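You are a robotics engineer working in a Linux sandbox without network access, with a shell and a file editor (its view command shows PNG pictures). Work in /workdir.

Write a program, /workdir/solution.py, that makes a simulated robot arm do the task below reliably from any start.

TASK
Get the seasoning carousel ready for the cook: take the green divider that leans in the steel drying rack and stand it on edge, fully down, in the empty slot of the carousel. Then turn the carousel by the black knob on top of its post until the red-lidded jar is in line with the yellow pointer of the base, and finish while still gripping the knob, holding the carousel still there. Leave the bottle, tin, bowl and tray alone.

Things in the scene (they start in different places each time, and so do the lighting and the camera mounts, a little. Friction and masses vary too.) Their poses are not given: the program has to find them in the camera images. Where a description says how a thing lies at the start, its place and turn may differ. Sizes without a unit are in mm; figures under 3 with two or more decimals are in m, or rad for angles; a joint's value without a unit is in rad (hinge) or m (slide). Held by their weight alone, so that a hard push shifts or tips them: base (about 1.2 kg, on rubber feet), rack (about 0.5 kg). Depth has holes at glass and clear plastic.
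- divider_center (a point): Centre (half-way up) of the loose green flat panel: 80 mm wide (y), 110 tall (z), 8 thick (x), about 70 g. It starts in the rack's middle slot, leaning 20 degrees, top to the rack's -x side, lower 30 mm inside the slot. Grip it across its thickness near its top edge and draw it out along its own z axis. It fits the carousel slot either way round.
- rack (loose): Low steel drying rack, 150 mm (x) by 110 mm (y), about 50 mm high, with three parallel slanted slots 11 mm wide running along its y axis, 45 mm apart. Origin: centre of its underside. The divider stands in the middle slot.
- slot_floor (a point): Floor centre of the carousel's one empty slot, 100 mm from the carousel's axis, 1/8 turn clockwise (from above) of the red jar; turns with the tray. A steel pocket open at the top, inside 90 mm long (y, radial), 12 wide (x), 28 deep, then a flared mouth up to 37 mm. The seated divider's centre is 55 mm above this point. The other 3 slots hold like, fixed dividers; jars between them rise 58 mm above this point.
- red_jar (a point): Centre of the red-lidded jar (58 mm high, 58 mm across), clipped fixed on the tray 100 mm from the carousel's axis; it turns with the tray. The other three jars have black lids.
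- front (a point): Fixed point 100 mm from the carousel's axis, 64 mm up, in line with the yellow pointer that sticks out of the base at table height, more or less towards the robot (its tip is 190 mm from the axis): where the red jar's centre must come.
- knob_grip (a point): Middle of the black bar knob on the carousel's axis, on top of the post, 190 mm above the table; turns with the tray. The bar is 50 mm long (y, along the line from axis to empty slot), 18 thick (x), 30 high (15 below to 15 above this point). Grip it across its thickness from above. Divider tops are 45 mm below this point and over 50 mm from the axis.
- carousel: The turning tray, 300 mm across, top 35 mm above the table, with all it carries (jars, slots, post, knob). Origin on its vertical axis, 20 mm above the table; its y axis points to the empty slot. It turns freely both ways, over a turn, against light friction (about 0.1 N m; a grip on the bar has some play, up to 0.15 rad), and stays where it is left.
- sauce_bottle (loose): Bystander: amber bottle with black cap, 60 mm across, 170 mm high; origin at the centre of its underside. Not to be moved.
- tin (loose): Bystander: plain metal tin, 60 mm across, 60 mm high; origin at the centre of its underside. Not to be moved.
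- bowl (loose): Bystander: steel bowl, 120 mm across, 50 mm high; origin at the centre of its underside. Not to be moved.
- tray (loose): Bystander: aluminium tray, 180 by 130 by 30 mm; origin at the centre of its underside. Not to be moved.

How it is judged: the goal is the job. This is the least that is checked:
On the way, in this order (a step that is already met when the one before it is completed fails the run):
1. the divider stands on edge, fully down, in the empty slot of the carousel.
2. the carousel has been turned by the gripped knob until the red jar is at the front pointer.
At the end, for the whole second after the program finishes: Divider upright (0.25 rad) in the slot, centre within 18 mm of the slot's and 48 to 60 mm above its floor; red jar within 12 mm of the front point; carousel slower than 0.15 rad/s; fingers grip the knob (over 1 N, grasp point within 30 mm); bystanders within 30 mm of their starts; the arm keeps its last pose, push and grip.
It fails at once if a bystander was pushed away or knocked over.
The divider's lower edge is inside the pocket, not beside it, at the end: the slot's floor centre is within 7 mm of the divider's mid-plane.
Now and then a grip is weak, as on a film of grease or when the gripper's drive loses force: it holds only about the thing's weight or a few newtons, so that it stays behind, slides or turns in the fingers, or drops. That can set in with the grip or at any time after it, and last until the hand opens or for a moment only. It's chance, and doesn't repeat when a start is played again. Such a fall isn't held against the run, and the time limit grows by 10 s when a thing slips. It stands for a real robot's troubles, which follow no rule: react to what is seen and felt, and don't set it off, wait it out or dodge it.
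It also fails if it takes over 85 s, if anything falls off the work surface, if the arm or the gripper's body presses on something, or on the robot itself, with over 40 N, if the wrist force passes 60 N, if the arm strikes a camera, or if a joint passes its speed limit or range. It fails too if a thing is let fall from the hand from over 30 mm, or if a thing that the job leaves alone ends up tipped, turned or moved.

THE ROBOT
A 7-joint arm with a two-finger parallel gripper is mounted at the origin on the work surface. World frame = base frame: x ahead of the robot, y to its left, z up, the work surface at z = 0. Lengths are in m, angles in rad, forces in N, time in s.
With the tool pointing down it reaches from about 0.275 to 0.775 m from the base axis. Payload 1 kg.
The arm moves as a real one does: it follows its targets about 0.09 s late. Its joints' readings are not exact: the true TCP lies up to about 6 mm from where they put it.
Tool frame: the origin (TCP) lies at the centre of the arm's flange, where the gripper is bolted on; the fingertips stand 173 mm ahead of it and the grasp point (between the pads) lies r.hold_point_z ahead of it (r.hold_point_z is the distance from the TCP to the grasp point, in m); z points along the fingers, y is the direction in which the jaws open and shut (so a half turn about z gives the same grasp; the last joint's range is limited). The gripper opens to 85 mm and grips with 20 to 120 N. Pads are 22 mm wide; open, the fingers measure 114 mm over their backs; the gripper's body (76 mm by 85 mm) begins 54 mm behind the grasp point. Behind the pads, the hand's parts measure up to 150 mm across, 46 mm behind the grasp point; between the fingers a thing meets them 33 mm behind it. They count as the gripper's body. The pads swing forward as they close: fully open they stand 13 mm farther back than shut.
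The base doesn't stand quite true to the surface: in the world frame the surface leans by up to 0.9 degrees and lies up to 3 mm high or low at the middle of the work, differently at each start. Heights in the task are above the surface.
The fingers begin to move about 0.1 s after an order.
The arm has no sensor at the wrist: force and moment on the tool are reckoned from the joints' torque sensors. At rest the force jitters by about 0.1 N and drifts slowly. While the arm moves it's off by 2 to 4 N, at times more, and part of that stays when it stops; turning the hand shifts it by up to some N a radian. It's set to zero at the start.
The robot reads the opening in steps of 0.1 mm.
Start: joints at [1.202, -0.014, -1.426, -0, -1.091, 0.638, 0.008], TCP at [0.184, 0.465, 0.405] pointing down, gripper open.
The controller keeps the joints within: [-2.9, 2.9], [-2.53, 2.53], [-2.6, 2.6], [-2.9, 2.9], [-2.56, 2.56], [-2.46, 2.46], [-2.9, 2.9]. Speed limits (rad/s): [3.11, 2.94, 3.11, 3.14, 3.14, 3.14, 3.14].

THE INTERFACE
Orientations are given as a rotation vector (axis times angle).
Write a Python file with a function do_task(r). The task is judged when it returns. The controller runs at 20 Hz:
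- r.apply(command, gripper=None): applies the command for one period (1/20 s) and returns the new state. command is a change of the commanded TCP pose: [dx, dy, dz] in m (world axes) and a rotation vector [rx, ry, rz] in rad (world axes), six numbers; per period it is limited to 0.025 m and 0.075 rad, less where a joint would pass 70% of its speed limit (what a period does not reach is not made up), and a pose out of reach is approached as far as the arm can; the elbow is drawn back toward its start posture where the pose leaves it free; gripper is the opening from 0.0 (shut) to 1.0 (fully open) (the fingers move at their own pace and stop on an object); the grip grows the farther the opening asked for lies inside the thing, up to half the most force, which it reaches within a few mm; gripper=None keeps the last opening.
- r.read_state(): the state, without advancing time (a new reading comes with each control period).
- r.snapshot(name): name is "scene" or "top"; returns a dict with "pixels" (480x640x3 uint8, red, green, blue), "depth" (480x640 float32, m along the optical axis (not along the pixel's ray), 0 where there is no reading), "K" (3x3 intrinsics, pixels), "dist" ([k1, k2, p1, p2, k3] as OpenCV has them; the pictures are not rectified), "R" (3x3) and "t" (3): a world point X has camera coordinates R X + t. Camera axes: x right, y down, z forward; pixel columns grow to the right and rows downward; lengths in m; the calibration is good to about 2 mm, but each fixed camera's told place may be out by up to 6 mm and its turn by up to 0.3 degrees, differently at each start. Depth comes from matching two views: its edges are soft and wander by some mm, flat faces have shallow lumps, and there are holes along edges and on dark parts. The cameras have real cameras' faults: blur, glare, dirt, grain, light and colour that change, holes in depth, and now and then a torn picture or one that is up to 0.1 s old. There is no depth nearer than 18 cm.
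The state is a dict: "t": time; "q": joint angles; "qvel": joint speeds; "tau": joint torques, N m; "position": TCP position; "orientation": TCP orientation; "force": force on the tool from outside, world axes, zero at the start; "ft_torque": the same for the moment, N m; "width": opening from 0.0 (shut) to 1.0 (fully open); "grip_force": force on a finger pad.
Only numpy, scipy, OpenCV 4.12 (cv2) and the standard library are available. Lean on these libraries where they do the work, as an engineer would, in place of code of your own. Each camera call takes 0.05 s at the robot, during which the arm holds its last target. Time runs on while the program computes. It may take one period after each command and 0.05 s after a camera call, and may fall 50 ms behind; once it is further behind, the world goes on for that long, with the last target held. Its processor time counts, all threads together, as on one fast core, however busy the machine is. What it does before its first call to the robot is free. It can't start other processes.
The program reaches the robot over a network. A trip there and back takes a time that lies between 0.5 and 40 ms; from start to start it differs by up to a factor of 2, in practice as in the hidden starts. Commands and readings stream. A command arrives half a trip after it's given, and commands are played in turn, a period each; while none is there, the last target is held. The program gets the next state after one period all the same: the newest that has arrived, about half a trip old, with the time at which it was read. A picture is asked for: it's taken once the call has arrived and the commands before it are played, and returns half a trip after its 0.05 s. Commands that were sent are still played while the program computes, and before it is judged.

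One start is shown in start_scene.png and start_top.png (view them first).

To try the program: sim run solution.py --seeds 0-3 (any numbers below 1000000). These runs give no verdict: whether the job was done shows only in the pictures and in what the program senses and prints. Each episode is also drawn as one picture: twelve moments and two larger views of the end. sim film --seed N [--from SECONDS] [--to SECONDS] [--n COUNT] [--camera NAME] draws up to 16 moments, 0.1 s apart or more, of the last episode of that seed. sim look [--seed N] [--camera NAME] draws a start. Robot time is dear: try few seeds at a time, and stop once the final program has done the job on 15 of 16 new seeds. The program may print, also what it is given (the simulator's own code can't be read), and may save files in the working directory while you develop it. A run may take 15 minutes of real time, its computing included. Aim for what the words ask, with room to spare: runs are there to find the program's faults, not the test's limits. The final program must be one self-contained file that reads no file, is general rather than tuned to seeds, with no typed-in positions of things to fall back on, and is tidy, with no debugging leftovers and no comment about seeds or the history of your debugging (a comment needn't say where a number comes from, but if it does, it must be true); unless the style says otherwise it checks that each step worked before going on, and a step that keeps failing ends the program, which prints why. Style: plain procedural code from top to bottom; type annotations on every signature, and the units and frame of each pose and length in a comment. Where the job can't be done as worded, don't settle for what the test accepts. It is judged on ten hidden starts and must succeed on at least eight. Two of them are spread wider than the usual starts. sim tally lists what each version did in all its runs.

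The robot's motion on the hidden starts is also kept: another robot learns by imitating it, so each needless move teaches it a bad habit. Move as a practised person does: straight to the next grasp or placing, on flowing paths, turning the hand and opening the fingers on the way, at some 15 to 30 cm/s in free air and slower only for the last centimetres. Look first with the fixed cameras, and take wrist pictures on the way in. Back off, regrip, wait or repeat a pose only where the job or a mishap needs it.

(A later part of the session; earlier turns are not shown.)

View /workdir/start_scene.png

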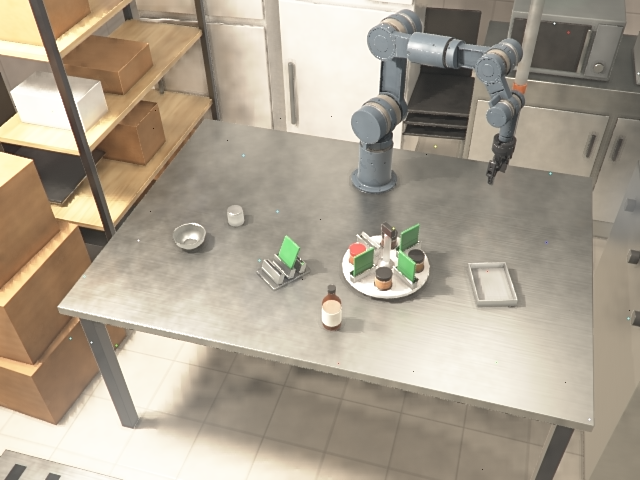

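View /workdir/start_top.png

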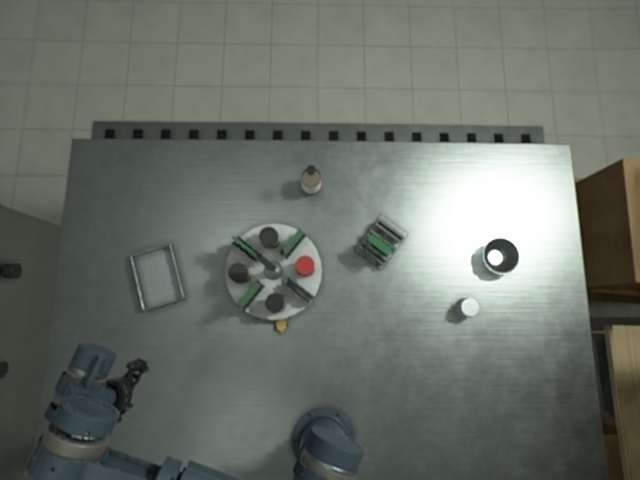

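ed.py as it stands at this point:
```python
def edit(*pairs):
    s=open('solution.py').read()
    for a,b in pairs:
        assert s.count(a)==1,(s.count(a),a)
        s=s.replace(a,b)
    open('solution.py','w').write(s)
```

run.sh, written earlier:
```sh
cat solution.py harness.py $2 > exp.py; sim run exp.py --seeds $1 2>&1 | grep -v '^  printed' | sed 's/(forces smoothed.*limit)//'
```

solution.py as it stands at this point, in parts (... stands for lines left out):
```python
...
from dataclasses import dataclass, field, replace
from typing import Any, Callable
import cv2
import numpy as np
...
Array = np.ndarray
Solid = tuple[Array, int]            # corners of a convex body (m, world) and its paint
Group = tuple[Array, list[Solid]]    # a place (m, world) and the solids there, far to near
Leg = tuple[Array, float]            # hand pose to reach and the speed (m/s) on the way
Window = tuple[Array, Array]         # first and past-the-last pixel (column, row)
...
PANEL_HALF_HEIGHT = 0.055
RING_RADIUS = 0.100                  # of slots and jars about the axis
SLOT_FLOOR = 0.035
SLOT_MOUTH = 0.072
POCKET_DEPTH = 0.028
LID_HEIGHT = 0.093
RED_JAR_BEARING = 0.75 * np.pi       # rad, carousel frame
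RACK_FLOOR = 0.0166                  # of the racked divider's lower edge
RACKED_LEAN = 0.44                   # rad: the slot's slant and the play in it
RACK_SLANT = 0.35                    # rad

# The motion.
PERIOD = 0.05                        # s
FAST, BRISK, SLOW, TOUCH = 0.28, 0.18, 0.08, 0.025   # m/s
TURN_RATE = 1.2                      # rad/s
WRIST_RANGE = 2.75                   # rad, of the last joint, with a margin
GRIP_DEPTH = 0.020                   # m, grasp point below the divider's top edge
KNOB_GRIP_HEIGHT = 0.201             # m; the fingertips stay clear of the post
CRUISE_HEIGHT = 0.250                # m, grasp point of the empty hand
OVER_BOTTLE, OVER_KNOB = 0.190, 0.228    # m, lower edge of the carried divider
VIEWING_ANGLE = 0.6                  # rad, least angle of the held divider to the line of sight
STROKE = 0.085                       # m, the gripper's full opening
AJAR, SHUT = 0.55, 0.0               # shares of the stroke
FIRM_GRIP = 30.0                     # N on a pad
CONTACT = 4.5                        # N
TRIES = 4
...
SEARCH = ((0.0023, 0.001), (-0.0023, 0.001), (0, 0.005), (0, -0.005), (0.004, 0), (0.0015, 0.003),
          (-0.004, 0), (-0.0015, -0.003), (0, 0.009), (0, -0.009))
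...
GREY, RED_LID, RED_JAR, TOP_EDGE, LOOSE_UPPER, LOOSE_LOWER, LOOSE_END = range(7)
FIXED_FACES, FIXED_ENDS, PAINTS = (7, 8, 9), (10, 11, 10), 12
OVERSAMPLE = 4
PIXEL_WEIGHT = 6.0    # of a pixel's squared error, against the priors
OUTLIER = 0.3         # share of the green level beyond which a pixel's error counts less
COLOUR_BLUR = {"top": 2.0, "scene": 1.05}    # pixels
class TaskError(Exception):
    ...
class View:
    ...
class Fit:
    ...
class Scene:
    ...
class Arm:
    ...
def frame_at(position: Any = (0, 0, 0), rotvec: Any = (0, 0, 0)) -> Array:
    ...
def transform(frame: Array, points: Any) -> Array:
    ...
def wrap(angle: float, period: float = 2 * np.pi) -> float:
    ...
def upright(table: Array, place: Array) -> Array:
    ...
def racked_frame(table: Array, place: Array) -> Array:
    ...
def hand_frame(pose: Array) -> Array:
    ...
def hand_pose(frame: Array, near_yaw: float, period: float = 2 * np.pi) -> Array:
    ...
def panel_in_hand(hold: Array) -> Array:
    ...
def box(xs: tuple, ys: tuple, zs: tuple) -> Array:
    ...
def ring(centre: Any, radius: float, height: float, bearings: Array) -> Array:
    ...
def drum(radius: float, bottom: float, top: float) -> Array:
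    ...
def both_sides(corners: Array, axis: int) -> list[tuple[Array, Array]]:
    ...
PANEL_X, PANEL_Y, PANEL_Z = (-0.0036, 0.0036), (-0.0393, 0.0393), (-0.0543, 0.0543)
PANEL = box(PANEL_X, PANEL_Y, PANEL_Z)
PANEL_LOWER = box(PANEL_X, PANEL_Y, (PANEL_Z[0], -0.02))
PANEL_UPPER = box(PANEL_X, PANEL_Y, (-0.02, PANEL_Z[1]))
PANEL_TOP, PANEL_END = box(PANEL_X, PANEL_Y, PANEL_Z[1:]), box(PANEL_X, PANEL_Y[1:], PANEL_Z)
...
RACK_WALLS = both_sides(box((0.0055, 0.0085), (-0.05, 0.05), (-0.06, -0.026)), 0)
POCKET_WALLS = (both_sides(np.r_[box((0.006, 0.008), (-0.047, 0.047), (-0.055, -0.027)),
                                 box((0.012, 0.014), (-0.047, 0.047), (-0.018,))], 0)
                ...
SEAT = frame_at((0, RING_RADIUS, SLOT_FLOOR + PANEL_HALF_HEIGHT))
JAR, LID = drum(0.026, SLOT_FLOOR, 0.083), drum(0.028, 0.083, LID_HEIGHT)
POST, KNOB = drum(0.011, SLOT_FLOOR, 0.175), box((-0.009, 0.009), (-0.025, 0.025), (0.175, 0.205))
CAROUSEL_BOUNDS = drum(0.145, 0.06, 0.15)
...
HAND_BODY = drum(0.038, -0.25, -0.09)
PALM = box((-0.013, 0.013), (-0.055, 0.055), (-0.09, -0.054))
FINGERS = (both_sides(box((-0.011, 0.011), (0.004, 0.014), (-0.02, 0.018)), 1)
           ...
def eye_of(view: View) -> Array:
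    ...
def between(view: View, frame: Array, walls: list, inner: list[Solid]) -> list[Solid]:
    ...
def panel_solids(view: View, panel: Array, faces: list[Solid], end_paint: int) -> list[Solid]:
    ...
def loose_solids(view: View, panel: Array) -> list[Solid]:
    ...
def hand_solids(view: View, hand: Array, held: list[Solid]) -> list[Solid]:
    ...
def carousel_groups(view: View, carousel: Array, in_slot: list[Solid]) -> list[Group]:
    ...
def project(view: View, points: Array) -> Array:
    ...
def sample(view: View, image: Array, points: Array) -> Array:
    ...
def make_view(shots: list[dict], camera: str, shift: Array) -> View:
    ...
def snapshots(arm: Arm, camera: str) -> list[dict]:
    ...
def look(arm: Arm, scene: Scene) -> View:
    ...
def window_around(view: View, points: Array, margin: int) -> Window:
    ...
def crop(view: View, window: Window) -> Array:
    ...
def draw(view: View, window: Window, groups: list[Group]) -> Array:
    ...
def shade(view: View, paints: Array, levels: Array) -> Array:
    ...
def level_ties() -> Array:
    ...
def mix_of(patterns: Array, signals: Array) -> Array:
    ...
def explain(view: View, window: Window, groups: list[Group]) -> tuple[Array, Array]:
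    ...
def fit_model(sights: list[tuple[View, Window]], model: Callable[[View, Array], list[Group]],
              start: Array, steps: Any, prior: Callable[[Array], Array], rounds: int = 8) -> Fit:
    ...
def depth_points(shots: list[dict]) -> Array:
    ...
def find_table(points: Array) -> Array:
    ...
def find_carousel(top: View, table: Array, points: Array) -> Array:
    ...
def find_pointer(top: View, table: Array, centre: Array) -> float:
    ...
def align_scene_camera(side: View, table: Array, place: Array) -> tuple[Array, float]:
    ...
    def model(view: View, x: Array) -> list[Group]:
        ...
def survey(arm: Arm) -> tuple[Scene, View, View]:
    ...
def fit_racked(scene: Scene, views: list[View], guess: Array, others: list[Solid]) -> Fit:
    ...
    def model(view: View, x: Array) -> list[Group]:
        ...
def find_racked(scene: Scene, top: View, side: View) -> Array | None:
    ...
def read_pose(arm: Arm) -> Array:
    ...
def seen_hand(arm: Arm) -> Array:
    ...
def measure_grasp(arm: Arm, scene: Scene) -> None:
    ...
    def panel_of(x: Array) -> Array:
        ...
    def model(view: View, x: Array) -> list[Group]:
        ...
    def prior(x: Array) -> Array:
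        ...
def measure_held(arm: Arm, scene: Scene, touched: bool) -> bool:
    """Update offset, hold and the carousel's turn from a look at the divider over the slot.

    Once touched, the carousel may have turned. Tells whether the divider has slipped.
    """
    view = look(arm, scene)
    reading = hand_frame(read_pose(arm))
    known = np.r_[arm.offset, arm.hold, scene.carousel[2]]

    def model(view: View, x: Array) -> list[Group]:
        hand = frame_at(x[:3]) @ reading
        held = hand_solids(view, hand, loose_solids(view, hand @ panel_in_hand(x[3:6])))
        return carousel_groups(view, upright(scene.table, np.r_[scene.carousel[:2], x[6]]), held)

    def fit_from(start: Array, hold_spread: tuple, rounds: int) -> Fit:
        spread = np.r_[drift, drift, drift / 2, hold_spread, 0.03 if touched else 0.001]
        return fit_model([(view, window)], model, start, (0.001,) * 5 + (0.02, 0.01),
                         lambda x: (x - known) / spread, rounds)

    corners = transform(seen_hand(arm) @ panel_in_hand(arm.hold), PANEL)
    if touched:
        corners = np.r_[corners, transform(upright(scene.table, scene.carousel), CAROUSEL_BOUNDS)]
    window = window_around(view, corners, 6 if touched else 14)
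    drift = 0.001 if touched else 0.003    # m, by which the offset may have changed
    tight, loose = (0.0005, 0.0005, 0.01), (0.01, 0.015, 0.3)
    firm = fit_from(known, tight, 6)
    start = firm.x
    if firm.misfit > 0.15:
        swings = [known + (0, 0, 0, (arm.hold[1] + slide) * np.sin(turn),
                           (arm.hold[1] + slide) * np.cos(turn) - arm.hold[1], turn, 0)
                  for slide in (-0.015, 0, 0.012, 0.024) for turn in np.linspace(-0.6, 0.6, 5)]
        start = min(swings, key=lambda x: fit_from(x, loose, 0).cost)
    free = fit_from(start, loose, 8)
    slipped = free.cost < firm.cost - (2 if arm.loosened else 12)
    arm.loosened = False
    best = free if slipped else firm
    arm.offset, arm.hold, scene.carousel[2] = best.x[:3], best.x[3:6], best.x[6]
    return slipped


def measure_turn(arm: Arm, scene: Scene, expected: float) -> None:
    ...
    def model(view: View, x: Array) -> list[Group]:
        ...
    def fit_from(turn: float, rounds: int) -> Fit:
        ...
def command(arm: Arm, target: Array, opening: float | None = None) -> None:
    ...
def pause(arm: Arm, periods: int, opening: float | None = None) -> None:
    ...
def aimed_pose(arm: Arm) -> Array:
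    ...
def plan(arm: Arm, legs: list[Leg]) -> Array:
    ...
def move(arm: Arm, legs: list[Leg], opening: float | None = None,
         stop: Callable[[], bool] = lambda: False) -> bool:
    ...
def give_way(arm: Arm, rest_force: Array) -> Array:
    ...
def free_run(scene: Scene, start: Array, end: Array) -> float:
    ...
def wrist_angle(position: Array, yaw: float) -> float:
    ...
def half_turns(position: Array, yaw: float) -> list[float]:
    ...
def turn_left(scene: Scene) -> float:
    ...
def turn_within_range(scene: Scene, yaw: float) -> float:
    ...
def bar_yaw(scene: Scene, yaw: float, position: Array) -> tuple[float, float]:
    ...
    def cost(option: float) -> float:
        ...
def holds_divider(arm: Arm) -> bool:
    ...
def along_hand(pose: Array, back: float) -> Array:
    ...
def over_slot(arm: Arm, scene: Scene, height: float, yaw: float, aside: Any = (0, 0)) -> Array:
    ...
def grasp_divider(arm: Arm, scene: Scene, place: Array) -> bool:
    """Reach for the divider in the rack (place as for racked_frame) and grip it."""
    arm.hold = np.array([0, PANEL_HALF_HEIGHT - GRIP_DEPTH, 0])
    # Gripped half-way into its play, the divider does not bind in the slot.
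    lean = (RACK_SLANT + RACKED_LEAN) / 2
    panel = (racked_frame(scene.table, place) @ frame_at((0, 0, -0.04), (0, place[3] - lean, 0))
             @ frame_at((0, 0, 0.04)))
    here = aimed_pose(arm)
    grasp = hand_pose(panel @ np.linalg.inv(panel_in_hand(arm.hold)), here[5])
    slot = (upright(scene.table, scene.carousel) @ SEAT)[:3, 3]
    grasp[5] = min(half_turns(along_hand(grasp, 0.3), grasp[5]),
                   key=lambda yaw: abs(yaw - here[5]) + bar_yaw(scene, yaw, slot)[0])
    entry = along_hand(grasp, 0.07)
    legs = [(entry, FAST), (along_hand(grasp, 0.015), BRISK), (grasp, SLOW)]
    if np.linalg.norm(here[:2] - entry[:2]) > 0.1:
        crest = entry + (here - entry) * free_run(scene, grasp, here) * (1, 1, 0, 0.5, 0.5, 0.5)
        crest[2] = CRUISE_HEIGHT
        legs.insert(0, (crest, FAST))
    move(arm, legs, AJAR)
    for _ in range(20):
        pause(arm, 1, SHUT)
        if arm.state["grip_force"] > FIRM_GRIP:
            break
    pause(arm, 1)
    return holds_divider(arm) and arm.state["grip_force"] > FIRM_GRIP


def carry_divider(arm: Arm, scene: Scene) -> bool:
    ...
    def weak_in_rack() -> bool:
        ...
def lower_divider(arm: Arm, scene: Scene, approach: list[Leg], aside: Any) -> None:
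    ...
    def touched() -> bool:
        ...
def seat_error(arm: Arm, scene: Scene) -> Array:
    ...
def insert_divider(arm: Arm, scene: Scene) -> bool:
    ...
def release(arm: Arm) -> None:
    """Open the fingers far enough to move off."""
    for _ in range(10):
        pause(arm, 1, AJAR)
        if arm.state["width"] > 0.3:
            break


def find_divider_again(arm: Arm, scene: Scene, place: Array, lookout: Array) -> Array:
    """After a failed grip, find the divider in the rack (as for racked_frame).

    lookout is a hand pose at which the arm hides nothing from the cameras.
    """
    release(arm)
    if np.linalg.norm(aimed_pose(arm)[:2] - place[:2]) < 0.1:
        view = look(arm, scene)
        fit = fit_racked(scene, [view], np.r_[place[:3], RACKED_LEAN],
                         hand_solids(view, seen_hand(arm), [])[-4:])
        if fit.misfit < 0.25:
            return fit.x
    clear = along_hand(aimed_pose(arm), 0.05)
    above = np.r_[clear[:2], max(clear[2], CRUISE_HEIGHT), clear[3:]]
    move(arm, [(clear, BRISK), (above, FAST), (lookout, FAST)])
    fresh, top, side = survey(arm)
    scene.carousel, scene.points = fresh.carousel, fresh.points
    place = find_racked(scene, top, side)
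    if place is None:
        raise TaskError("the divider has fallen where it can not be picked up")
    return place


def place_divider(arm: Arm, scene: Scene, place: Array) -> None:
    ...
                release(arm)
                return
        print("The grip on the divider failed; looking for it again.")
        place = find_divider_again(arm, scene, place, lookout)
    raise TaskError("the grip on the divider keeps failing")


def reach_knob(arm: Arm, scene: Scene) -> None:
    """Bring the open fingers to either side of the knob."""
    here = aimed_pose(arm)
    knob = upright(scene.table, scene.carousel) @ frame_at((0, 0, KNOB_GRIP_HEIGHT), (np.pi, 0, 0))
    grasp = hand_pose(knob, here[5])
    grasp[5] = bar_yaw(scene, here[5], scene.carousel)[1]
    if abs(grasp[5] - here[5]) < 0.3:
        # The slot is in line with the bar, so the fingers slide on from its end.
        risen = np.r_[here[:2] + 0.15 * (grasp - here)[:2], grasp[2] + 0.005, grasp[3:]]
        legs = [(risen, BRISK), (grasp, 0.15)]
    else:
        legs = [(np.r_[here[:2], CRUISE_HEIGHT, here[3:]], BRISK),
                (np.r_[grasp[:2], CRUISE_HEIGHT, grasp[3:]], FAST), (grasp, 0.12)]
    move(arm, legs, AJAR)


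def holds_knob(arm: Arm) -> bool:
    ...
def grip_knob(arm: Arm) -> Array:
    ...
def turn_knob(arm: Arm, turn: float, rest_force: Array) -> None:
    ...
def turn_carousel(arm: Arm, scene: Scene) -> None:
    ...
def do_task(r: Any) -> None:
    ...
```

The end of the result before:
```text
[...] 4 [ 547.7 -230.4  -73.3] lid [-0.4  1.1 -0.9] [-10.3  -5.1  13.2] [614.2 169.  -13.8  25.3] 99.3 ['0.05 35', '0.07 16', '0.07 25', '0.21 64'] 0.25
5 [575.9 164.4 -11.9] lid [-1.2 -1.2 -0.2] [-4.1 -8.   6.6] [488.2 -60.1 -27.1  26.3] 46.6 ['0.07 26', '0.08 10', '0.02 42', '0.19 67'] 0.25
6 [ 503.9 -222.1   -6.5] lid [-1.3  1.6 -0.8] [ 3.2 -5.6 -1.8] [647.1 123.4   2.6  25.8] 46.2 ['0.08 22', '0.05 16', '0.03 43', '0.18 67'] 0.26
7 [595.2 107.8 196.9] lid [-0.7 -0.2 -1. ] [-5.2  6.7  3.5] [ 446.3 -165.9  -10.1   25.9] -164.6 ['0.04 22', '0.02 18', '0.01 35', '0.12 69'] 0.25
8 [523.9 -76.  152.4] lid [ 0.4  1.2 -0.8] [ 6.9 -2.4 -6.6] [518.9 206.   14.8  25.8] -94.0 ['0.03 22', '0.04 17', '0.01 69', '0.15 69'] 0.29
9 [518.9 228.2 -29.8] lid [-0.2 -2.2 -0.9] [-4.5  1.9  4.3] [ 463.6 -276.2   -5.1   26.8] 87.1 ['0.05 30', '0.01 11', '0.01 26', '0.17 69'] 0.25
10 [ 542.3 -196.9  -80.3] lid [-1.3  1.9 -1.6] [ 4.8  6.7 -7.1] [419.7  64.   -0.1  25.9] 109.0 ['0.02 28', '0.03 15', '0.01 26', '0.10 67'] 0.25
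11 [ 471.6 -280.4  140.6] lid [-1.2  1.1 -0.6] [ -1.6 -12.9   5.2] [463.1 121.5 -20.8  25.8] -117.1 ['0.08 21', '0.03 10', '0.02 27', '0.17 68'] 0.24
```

```bash
cd /workdir; sed -i 's/RACK_FLOOR = 0.0166/RACK_FLOOR = 0.016 /' solution.py; sh run.sh 2,4,6,7,11 | cut -c1-190
```

```text
seed 2: ran (16.22 s, 0.64 s of it while the program computed)
  peaks : {'wrist_N': 28.22, 'joint_speed': 0.37}
    0.3 survey  [ 545.9  -91.  -106.2] left 2.31 338/0.03 76/0.02
    3.6 grasp_divider True F[ 0.9 -2.3  1.6] g61 w7.3 q7 -0.40 lag[ 0.2  0.5  0.6  1.7 -1.3  0.8]
    3.8 measure_grasp  d[ 0.2 -1.9  0.7] hold[ 1.2 32.8  3.4]  23/0.01
    6.4 carry_divider True F[-1.4 -1.8 -1.1] g61 w7.3 q7 0.09 lag[-0.4  1.4  5.5 -3.4 -8.   7.2]
    6.6 measure_held False d[ 0.6 -3.1  1. ] hold[ 1.2 33.   5.4] seat[ -0.5   1.  198.2] 32/0.02 29/0.02
    9.6 measure_held False d[-0.1 -2.4  1.1] hold[ 1.  33.1  5.5] seat[-0.8 -0.6 -0.5] 103/0.03 100/0.03
    12.2 grip_knob  F[-2.2 -0.6 15.2] g61 w16.6 q7 0.12 lag[ 0.4 -0.4  1.8 -1.8 -2.9 -0.4]
    14.7 turn_knob  F[-2.7 -5.5 13.4] g61 w16.6 q7 -2.19 lag[-1.7 -0.4 -2.4 -0.6  4.9 -3.7]
    14.8 measure_turn  [544.7 -91.   25.8] left 0.005 hand-axis [-0.8  1.8 13. ] 79/0.02
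    The divider is in its slot and the red jar is at the pointer.
    log 10 weak [12.0] 1
seed 4: ran (17.45 s, 0.81 s of it while the program computed)
  peaks : {'wrist_N': 18.57, 'joint_speed': 0.38}
    0.3 survey  [ 547.7 -230.4  -73.3] left 1.73 534/0.05 472/0.07
    3.9 grasp_divider True F[2.7 2.5 1.1] g59 w7.3 q7 -0.79 lag[ 2.1  0.7  2.   2.7 -6.6  1.9]
    4.0 measure_grasp  d[ -0.3   3.2 -11.3] hold[-2.2 29.2 -2. ]  175/0.10
    6.5 carry_divider True F[ 1.4  1.6 -0.3] g59 w7.3 q7 -1.30 lag[-0.4  1.6  4.9 -0.3 -6.4  0.1]
    6.7 measure_held False d[ 4.5  1.9 -9.6] hold[-2.3 29.3 -3.1] seat[  3.4   5.4 161.3] 201/0.08 195/0.08
    8.7 measure_held False d[ 4.5  0.6 -9.2] hold[-2.3 29.3 -0.9] seat[ 1.4  0.5 30.4] 663/0.09 659/0.09
    The divider stopped 30 mm above the slot's floor.
    11.2 measure_held False d[ 4.3  0.6 -8.9] hold[-2.2 29.3  1.8] seat[-2.3  1.9  2.9] 680/0.09 675/0.09
    13.9 grip_knob  F[ 3.2 12.5 18. ] g61 w16.8 q7 -0.68 lag[ 0.2 -0.7  1.6  0.5 -2.3 -0.2]
    15.9 turn_knob  F[ 5.2  5.8 13.5] g60 w16.8 q7 -2.41 lag[-1.7 -0.7  1.4 -0.4 -2.  -3. ]
    16.0 measure_turn  [ 546.  -230.3   25.8] left 0.004 hand-axis [ 7.9 -3.  12.7] 481/0.11
    The divider is in its slot and the red jar is at the pointer.
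    log 13 weak [13.8] 1
seed 6: ran (14.98 s, 0.62 s of it while the program computed)
  peaks : {'wrist_N': 13.94, 'joint_speed': 0.37}
    0.3 survey  [ 503.9 -222.1   -6.5] left 0.81 858/0.08 315/0.05
    4.1 grasp_divider True F[-1.9  0.3  1.8] g59 w7.3 q7 -1.34 lag[ 1.7  0.7  2.2  2.6 -5.2  0.4]
    4.2 measure_grasp  d[-2.4 -2.7 -1.9] hold[ 1.7 31.5  2.2]  93/0.05
    6.3 carry_divider True F[-1.2  2.   0. ] g59 w7.3 q7 -1.68 lag[ 0.4  2.3  2.4  3.4 -6.2  0.5]
    6.5 measure_held False d[ 0.5 -4.  -3. ] hold[ 1.6 31.6 -3.6] seat[  2.6   0.3 154.8] 148/0.03 148/0.03
    9.5 measure_held False d[-0.6 -3.4 -2.6] hold[ 1.4 31.8  0.6] seat[-1.3  0.4 -2.3] 450/0.11 447/0.11
    12.2 grip_knob  F[-1.3  3.6  4.2] g60 w16.8 q7 -1.85 lag[ 0.5 -0.   0.7  1.  -1.  -0.2]
    13.4 turn_knob  F[0.6 2.8 1.7] g60 w16.8 q7 -2.66 lag[-0.1 -0.3  1.9  0.9 -1.4 -2. ]
    13.6 measure_turn  [ 503.1 -222.8   39.8] left -0.003 hand-axis [ 1.7  0.7 11.7] 395/0.07
    The divider is in its slot and the red jar is at the pointer.
    log 11 weak [12.0] 2
seed 7: ran (16.87 s, 0.43 s of it while the program computed)
  peaks : {'wrist_N': 19.11, 'joint_speed': 0.38}
    0.3 survey  [595.2 107.9 196.9] left -2.87 440/0.04 79/0.02
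    4.5 grasp_divider True F[-2.1  0.7  6.1] g60 w7.3 q7 -1.92 lag[ 0.8 -0.1  1.4  0.  -2.8  0.2]
    4.6 measure_grasp  d[-4.8 -3.8 -2.6] hold[ 4.4 34.  -0. ]  8/0.00
    6.8 carry_divider True F[-1.1 -0.1 -1.2] g59 w7.3 q7 -1.85 lag[-1.  -3.2  4.2 -1.9 -8.4 -7.9]
    7.0 measure_held False d[-0.6 -5.3 -2.5] hold[ 4.4 34.   0.5] seat[ -3.4   4.1 159. ] 8/0.00 8/0.00
    9.8 measure_held False d[-0.8 -4.9 -2.5] hold[ 4.5 34.1  3.8] seat[-0.4 -0.9 -1. ] 87/0.01 85/0.01
    12.4 grip_knob  F[-1.1 -1.8  3.4] g60 w16.9 q7 -1.69 lag[-0.1  0.4  1.   0.9  0.2  0.3]
    15.4 turn_knob  F[-5.8 -4.4 15.6] g61 w16.9 q7 1.18 lag[-0.6  1.3  3.4 -0.5 -1.4  3. ]
    15.5 measure_turn  [595.7 108.   32.4] left -0.000 hand-axis [ 0.  -1.6 11.9] 89/0.02
    The divider is in its slot and the red jar is at the pointer.
    log 12 weak [12.3] 1
seed 11: ran (17.49 s, 0.71 s of it while the program computed)
  peaks : {'wrist_N': 23.3, 'joint_speed': 0.37}
    0.3 survey  [ 471.4 -280.3  140.7] left -2.04 758/0.08 156/0.03
    3.5 grasp_divider True F[-4.8  1.6 22.4] g58 w7.3 q7 -0.52 lag[ 3.   0.4  2.   1.7 -8.2  3. ]
    3.6 measure_grasp  d[-5.1  2.7 -5.6] hold[-0.3 39.   2.9]  34/0.02
    6.6 carry_divider True F[-0.7  1.9  0.7] g58 w7.3 q7 -1.74 lag[ 1.2  3.5  3.9  0.7 -7.2  2.3]
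    6.9 measure_held True d[-3.1 -3.1 -5.2] hold[  5.8  35.1 -31.9] seat[ -4.   -4.9 200.9] 69/0.05 57/0.04
    8.6 measure_held False d[-3.1 -3.5 -5.1] hold[  5.6  35.2 -29.4] seat[-1.   0.4 31.9] 229/0.04 227/0.04
    The divider stopped 32 mm above the slot's floor.
    11.0 measure_held False d[-3.1 -2.5 -5.2] hold[  5.8  35.3 -28.7] seat[-2.3 -2.5  4.3] 247/0.05 244/0.05
    13.6 grip_knob  F[-1.  -0.3  0.4] g60 w16.9 q7 -1.42 lag[ 0.9 -0.2  1.2 -0.4 -2.6 -0.3]
    15.9 turn_knob  F[ 3.4 -1.3 10.3] g61 w16.9 q7 0.64 lag[ 0.1 -0.8  1.4  0.7 -0.3 -1.2]
    16.1 measure_turn  [ 470.6 -278.9   23.2] left 0.009 hand-axis [ 2.   0.9 12. ] 241/0.05
    The divider is in its slot and the red jar is at the pointer.
    log 14 weak [3.4] 4
seed 2 drawn, picture: /workdir/pics/film_29_2.png
seed 4 drawn, picture: /workdir/pics/film_29_4.png
seed 6 drawn, picture: /workdir/pics/film_29_6.png
seed 7 drawn, picture: /workdir/pics/film_29_7.png
seed 11 drawn, picture: /workdir/pics/film_29_11.png
5 run
```

```bash
cd /workdir; python3 - <<'E'
from ed import edit
s=open('solution.py').read()
def between(a,b): i=s.index(a); return s[i:s.index(b,i)]
edit(
("(2 if arm.loosened else 12)","(2 if arm.loosened else 16)"),
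("""    legs = [(entry, FAST), (along_hand(grasp, 0.015), BRISK), (grasp, SLOW)]
    if np.linalg.norm(here[:2] - entry[:2]) > 0.1:
""","""    legs = [(entry, FAST), (along_hand(grasp, 0.015), BRISK), (grasp, SLOW)]
    if np.linalg.norm(here[:3] - grasp[:3]) < 0.07:
        legs = [(grasp, SLOW)]
    elif np.linalg.norm(here[:2] - entry[:2]) > 0.1:
"""),
("""    grasp[5] = min(half_turns(along_hand(grasp, 0.3), grasp[5]),
                   key=lambda yaw: abs(yaw - here[5]) + bar_yaw(scene, yaw, slot)[0])
""","""    grasp[5] = min(half_turns(along_hand(grasp, 0.3), grasp[5]),
                   key=lambda yaw: 1.1 * abs(yaw - here[5]) + bar_yaw(scene, yaw, slot)[0])
"""),
(between("def find_divider_again","def reach_knob"),'''def still_racked(arm: Arm, scene: Scene, place: Array) -> Array | None:
    """Place (as for racked_frame) of a divider that has stayed in the rack under the hand."""
    if np.linalg.norm(aimed_pose(arm)[:2] - place[:2]) > 0.1:
        return None
    view = look(arm, scene)
    hand = hand_solids(view, seen_hand(arm), [])
    fit = fit_racked(scene, [view], np.r_[place[:3], RACKED_LEAN], hand[2:])
    return fit.x if fit.misfit < 0.2 and np.linalg.norm(fit.x[:2] - place[:2]) < 0.025 else None


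def withdraw(arm: Arm, lookout: Array) -> None:
    """Rise and go to a hand pose at which the arm hides nothing from the cameras."""
    clear = along_hand(aimed_pose(arm), 0.04)
    above = np.r_[clear[:2], max(clear[2], CRUISE_HEIGHT), clear[3:]]
    move(arm, [(clear, BRISK), (above, FAST), (lookout, FAST)])


def slot_is_filled(scene: Scene) -> bool:
    """Whether the depth points show a divider's top edge, level and fully down, over the slot."""
    points = transform(np.linalg.inv(upright(np.eye(4), scene.carousel) @ SEAT), scene.points)
    over = points[np.all(np.abs(points[:, :2]) < (0.025, 0.035), axis=1)]
    halves = [over[side * over[:, 1] > 0, 2] for side in (-1, 1)]
    return all(len(half) > 20 and abs(np.percentile(half, 92) - PANEL_HALF_HEIGHT) < 0.008
               for half in halves)


def place_divider(arm: Arm, scene: Scene, place: Array) -> None:
    """Take the divider from its place in the rack (as for racked_frame) to the slot."""
    lookout = aimed_pose(arm)
    for _ in range(TRIES):
        placed = False
        if grasp_divider(arm, scene, place):
            measure_grasp(arm, scene)
            placed = carry_divider(arm, scene) and insert_divider(arm, scene)
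        release(arm)
        if placed:
            return
        print("The grip on the divider failed; looking for it again.")
        place = still_racked(arm, scene, place)
        if place is None:
            withdraw(arm, lookout)
            fresh, top, side = survey(arm)
            scene.carousel[2], scene.points = fresh.carousel[2], fresh.points
            if slot_is_filled(scene):
                return
            place = find_racked(scene, top, side)
        if place is None:
            raise TaskError("the divider has fallen where it can not be gripped by its top edge")
    raise TaskError("the grip on the divider keeps failing")


'''),
("""    if abs(grasp[5] - here[5]) < 0.3:
""","""    distance = np.linalg.norm(grasp[:2] - here[:2])
    if abs(grasp[5] - here[5]) < 0.3 and distance < 0.02:
        legs = [(grasp, SLOW)]
    elif abs(grasp[5] - here[5]) < 0.3 and distance < 0.12:
"""),
)
E
cat > x2.py <<'E'

# faults: 1st grip loses force at the draw; 2nd grip is greasy (divider stays); 3rd drops it in the pocket; knob grip goes weak mid-turn
ST=dict(n=0,mode=None,k=0)
def _carry(arm,scene): ST['n']+=1; ST['mode']={1:'weak',2:'grease'}.get(ST['n']); ST['p']=np.array(arm.state['position']); ST['arm']=arm; ST['scene']=scene
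def _turn(arm,*a): ST['k']+=1; ST['mode']='knob' if ST['k']==1 else None; ST['t']=arm.state['t']
HOOK['carry_divider']=_carry; HOOK['turn_knob']=_turn
def _ap(s,c,g):
    m=ST['mode']
    if g is not None and g>.3: ST['mode']=m=None
    if m in('weak','grease'): g=.13 if np.linalg.norm(s.st['position']-ST['p'])<.04 else 0
    if m is None and ST['n']==3 and g is None and 'd' not in ST and np.abs(seat_error(ST['arm'],ST['scene'])).max()<.018: ST['d']=1; ST['mode']=m='drop'; ST['t']=s.st['t']
    if m=='drop': g=.15
    if m=='knob' and s.st['t']>ST['t']+.5: g=.29
    return c,g
HOOK['apply']=_ap
_a=Rec.apply
def ap(s,c,g=None):
    st=dict(_a(s,c,g))
    if ST['mode']=='grease' and np.linalg.norm(st['position']-ST['p'])<.04: st['grip_force']=60;st['width']=.086
    if ST['mode']=='drop' and st['t']>ST['t']+.25: st['width']=0
    return st
Rec.apply=ap
E
sh run.sh 20 x2.py | cut -c1-190
```

```text
seed 20: ran (20.72 s, 0.58 s of it while the program computed)
  peaks : {'wrist_N': 22.05, 'joint_speed': 0.49}
    0.3 survey  [507.  173.  106.8] left -1.06 122/0.01 207/0.04
    4.6 grasp_divider True F[-5.9 -2.1 21. ] g61 w7.3 q7 -2.44 lag[ 2.9 -0.1  2.7 -0.3 -8.6 -1.5]
    4.7 measure_grasp  d[-0.2 -5.2  3.1] hold[ 5.2 37.6 -0. ]  172/0.15
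    5.3 carry_divider False F[-2.4 -2.1  0.9] g0 w11.0 q7 -2.44 lag[ 0.6  0.4  0.9  1.4 -1.4 -0.1]
    The grip on the divider failed; looking for it again.
    6.7 grasp_divider True F[-1.7  0.1  1.4] g58 w7.3 q7 -2.39 lag[ 0.9  0.   1.1 -0.5 -3.4  0.3]
    6.8 measure_grasp  d[-1.5 -5.4  1.8] hold[-1.8 34.2 -4.3]  170/0.15
    7.8 carry_divider False F[-0.9  0.3 -0.9] g0 w0.8 q7 -2.21 lag[ -0.3  -6.8 -28.4   6.6 -16.7  49.5]
    The grip on the divider failed; looking for it again.
    9.8 grasp_divider True F[-5.7 -0.3 11.3] g61 w7.3 q7 -2.38 lag[ 1.5 -0.1  1.5  0.2 -4.1 -0.1]
    10.0 measure_grasp  d[-0.6 -4.7  2. ] hold[-0.8 36.2 -3.2]  176/0.15
    12.3 carry_divider True F[ 1.4 -0.4  0.3] g59 w7.3 q7 -0.42 lag[ 0.6 -0.7  3.4  6.2 -8.9  7.6]
    12.5 measure_held False d[ 0.1 -4.3  1.6] hold[-0.7 36.2 -2.6] seat[ -0.8  -1.  156.3] 36/0.03 36/0.03
    14.4 measure_held False d[ 0.4 -5.1  1.6] hold[-0.6 36.3 -1.8] seat[-1.  -1.  26.3] 340/0.06 340/0.06
    The divider stopped 26 mm above the slot's floor.
    The grip on the divider failed; looking for it again.
    19.2 survey  [506.6 173.  106.8] left -1.06 571/0.11 330/0.08
    Stopped: the divider has fallen where it can not be gripped by its top edge.
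    log 15 weak [4.8] 2
seed 20 drawn, picture: /workdir/pics/film_30_20.png
1 run
```

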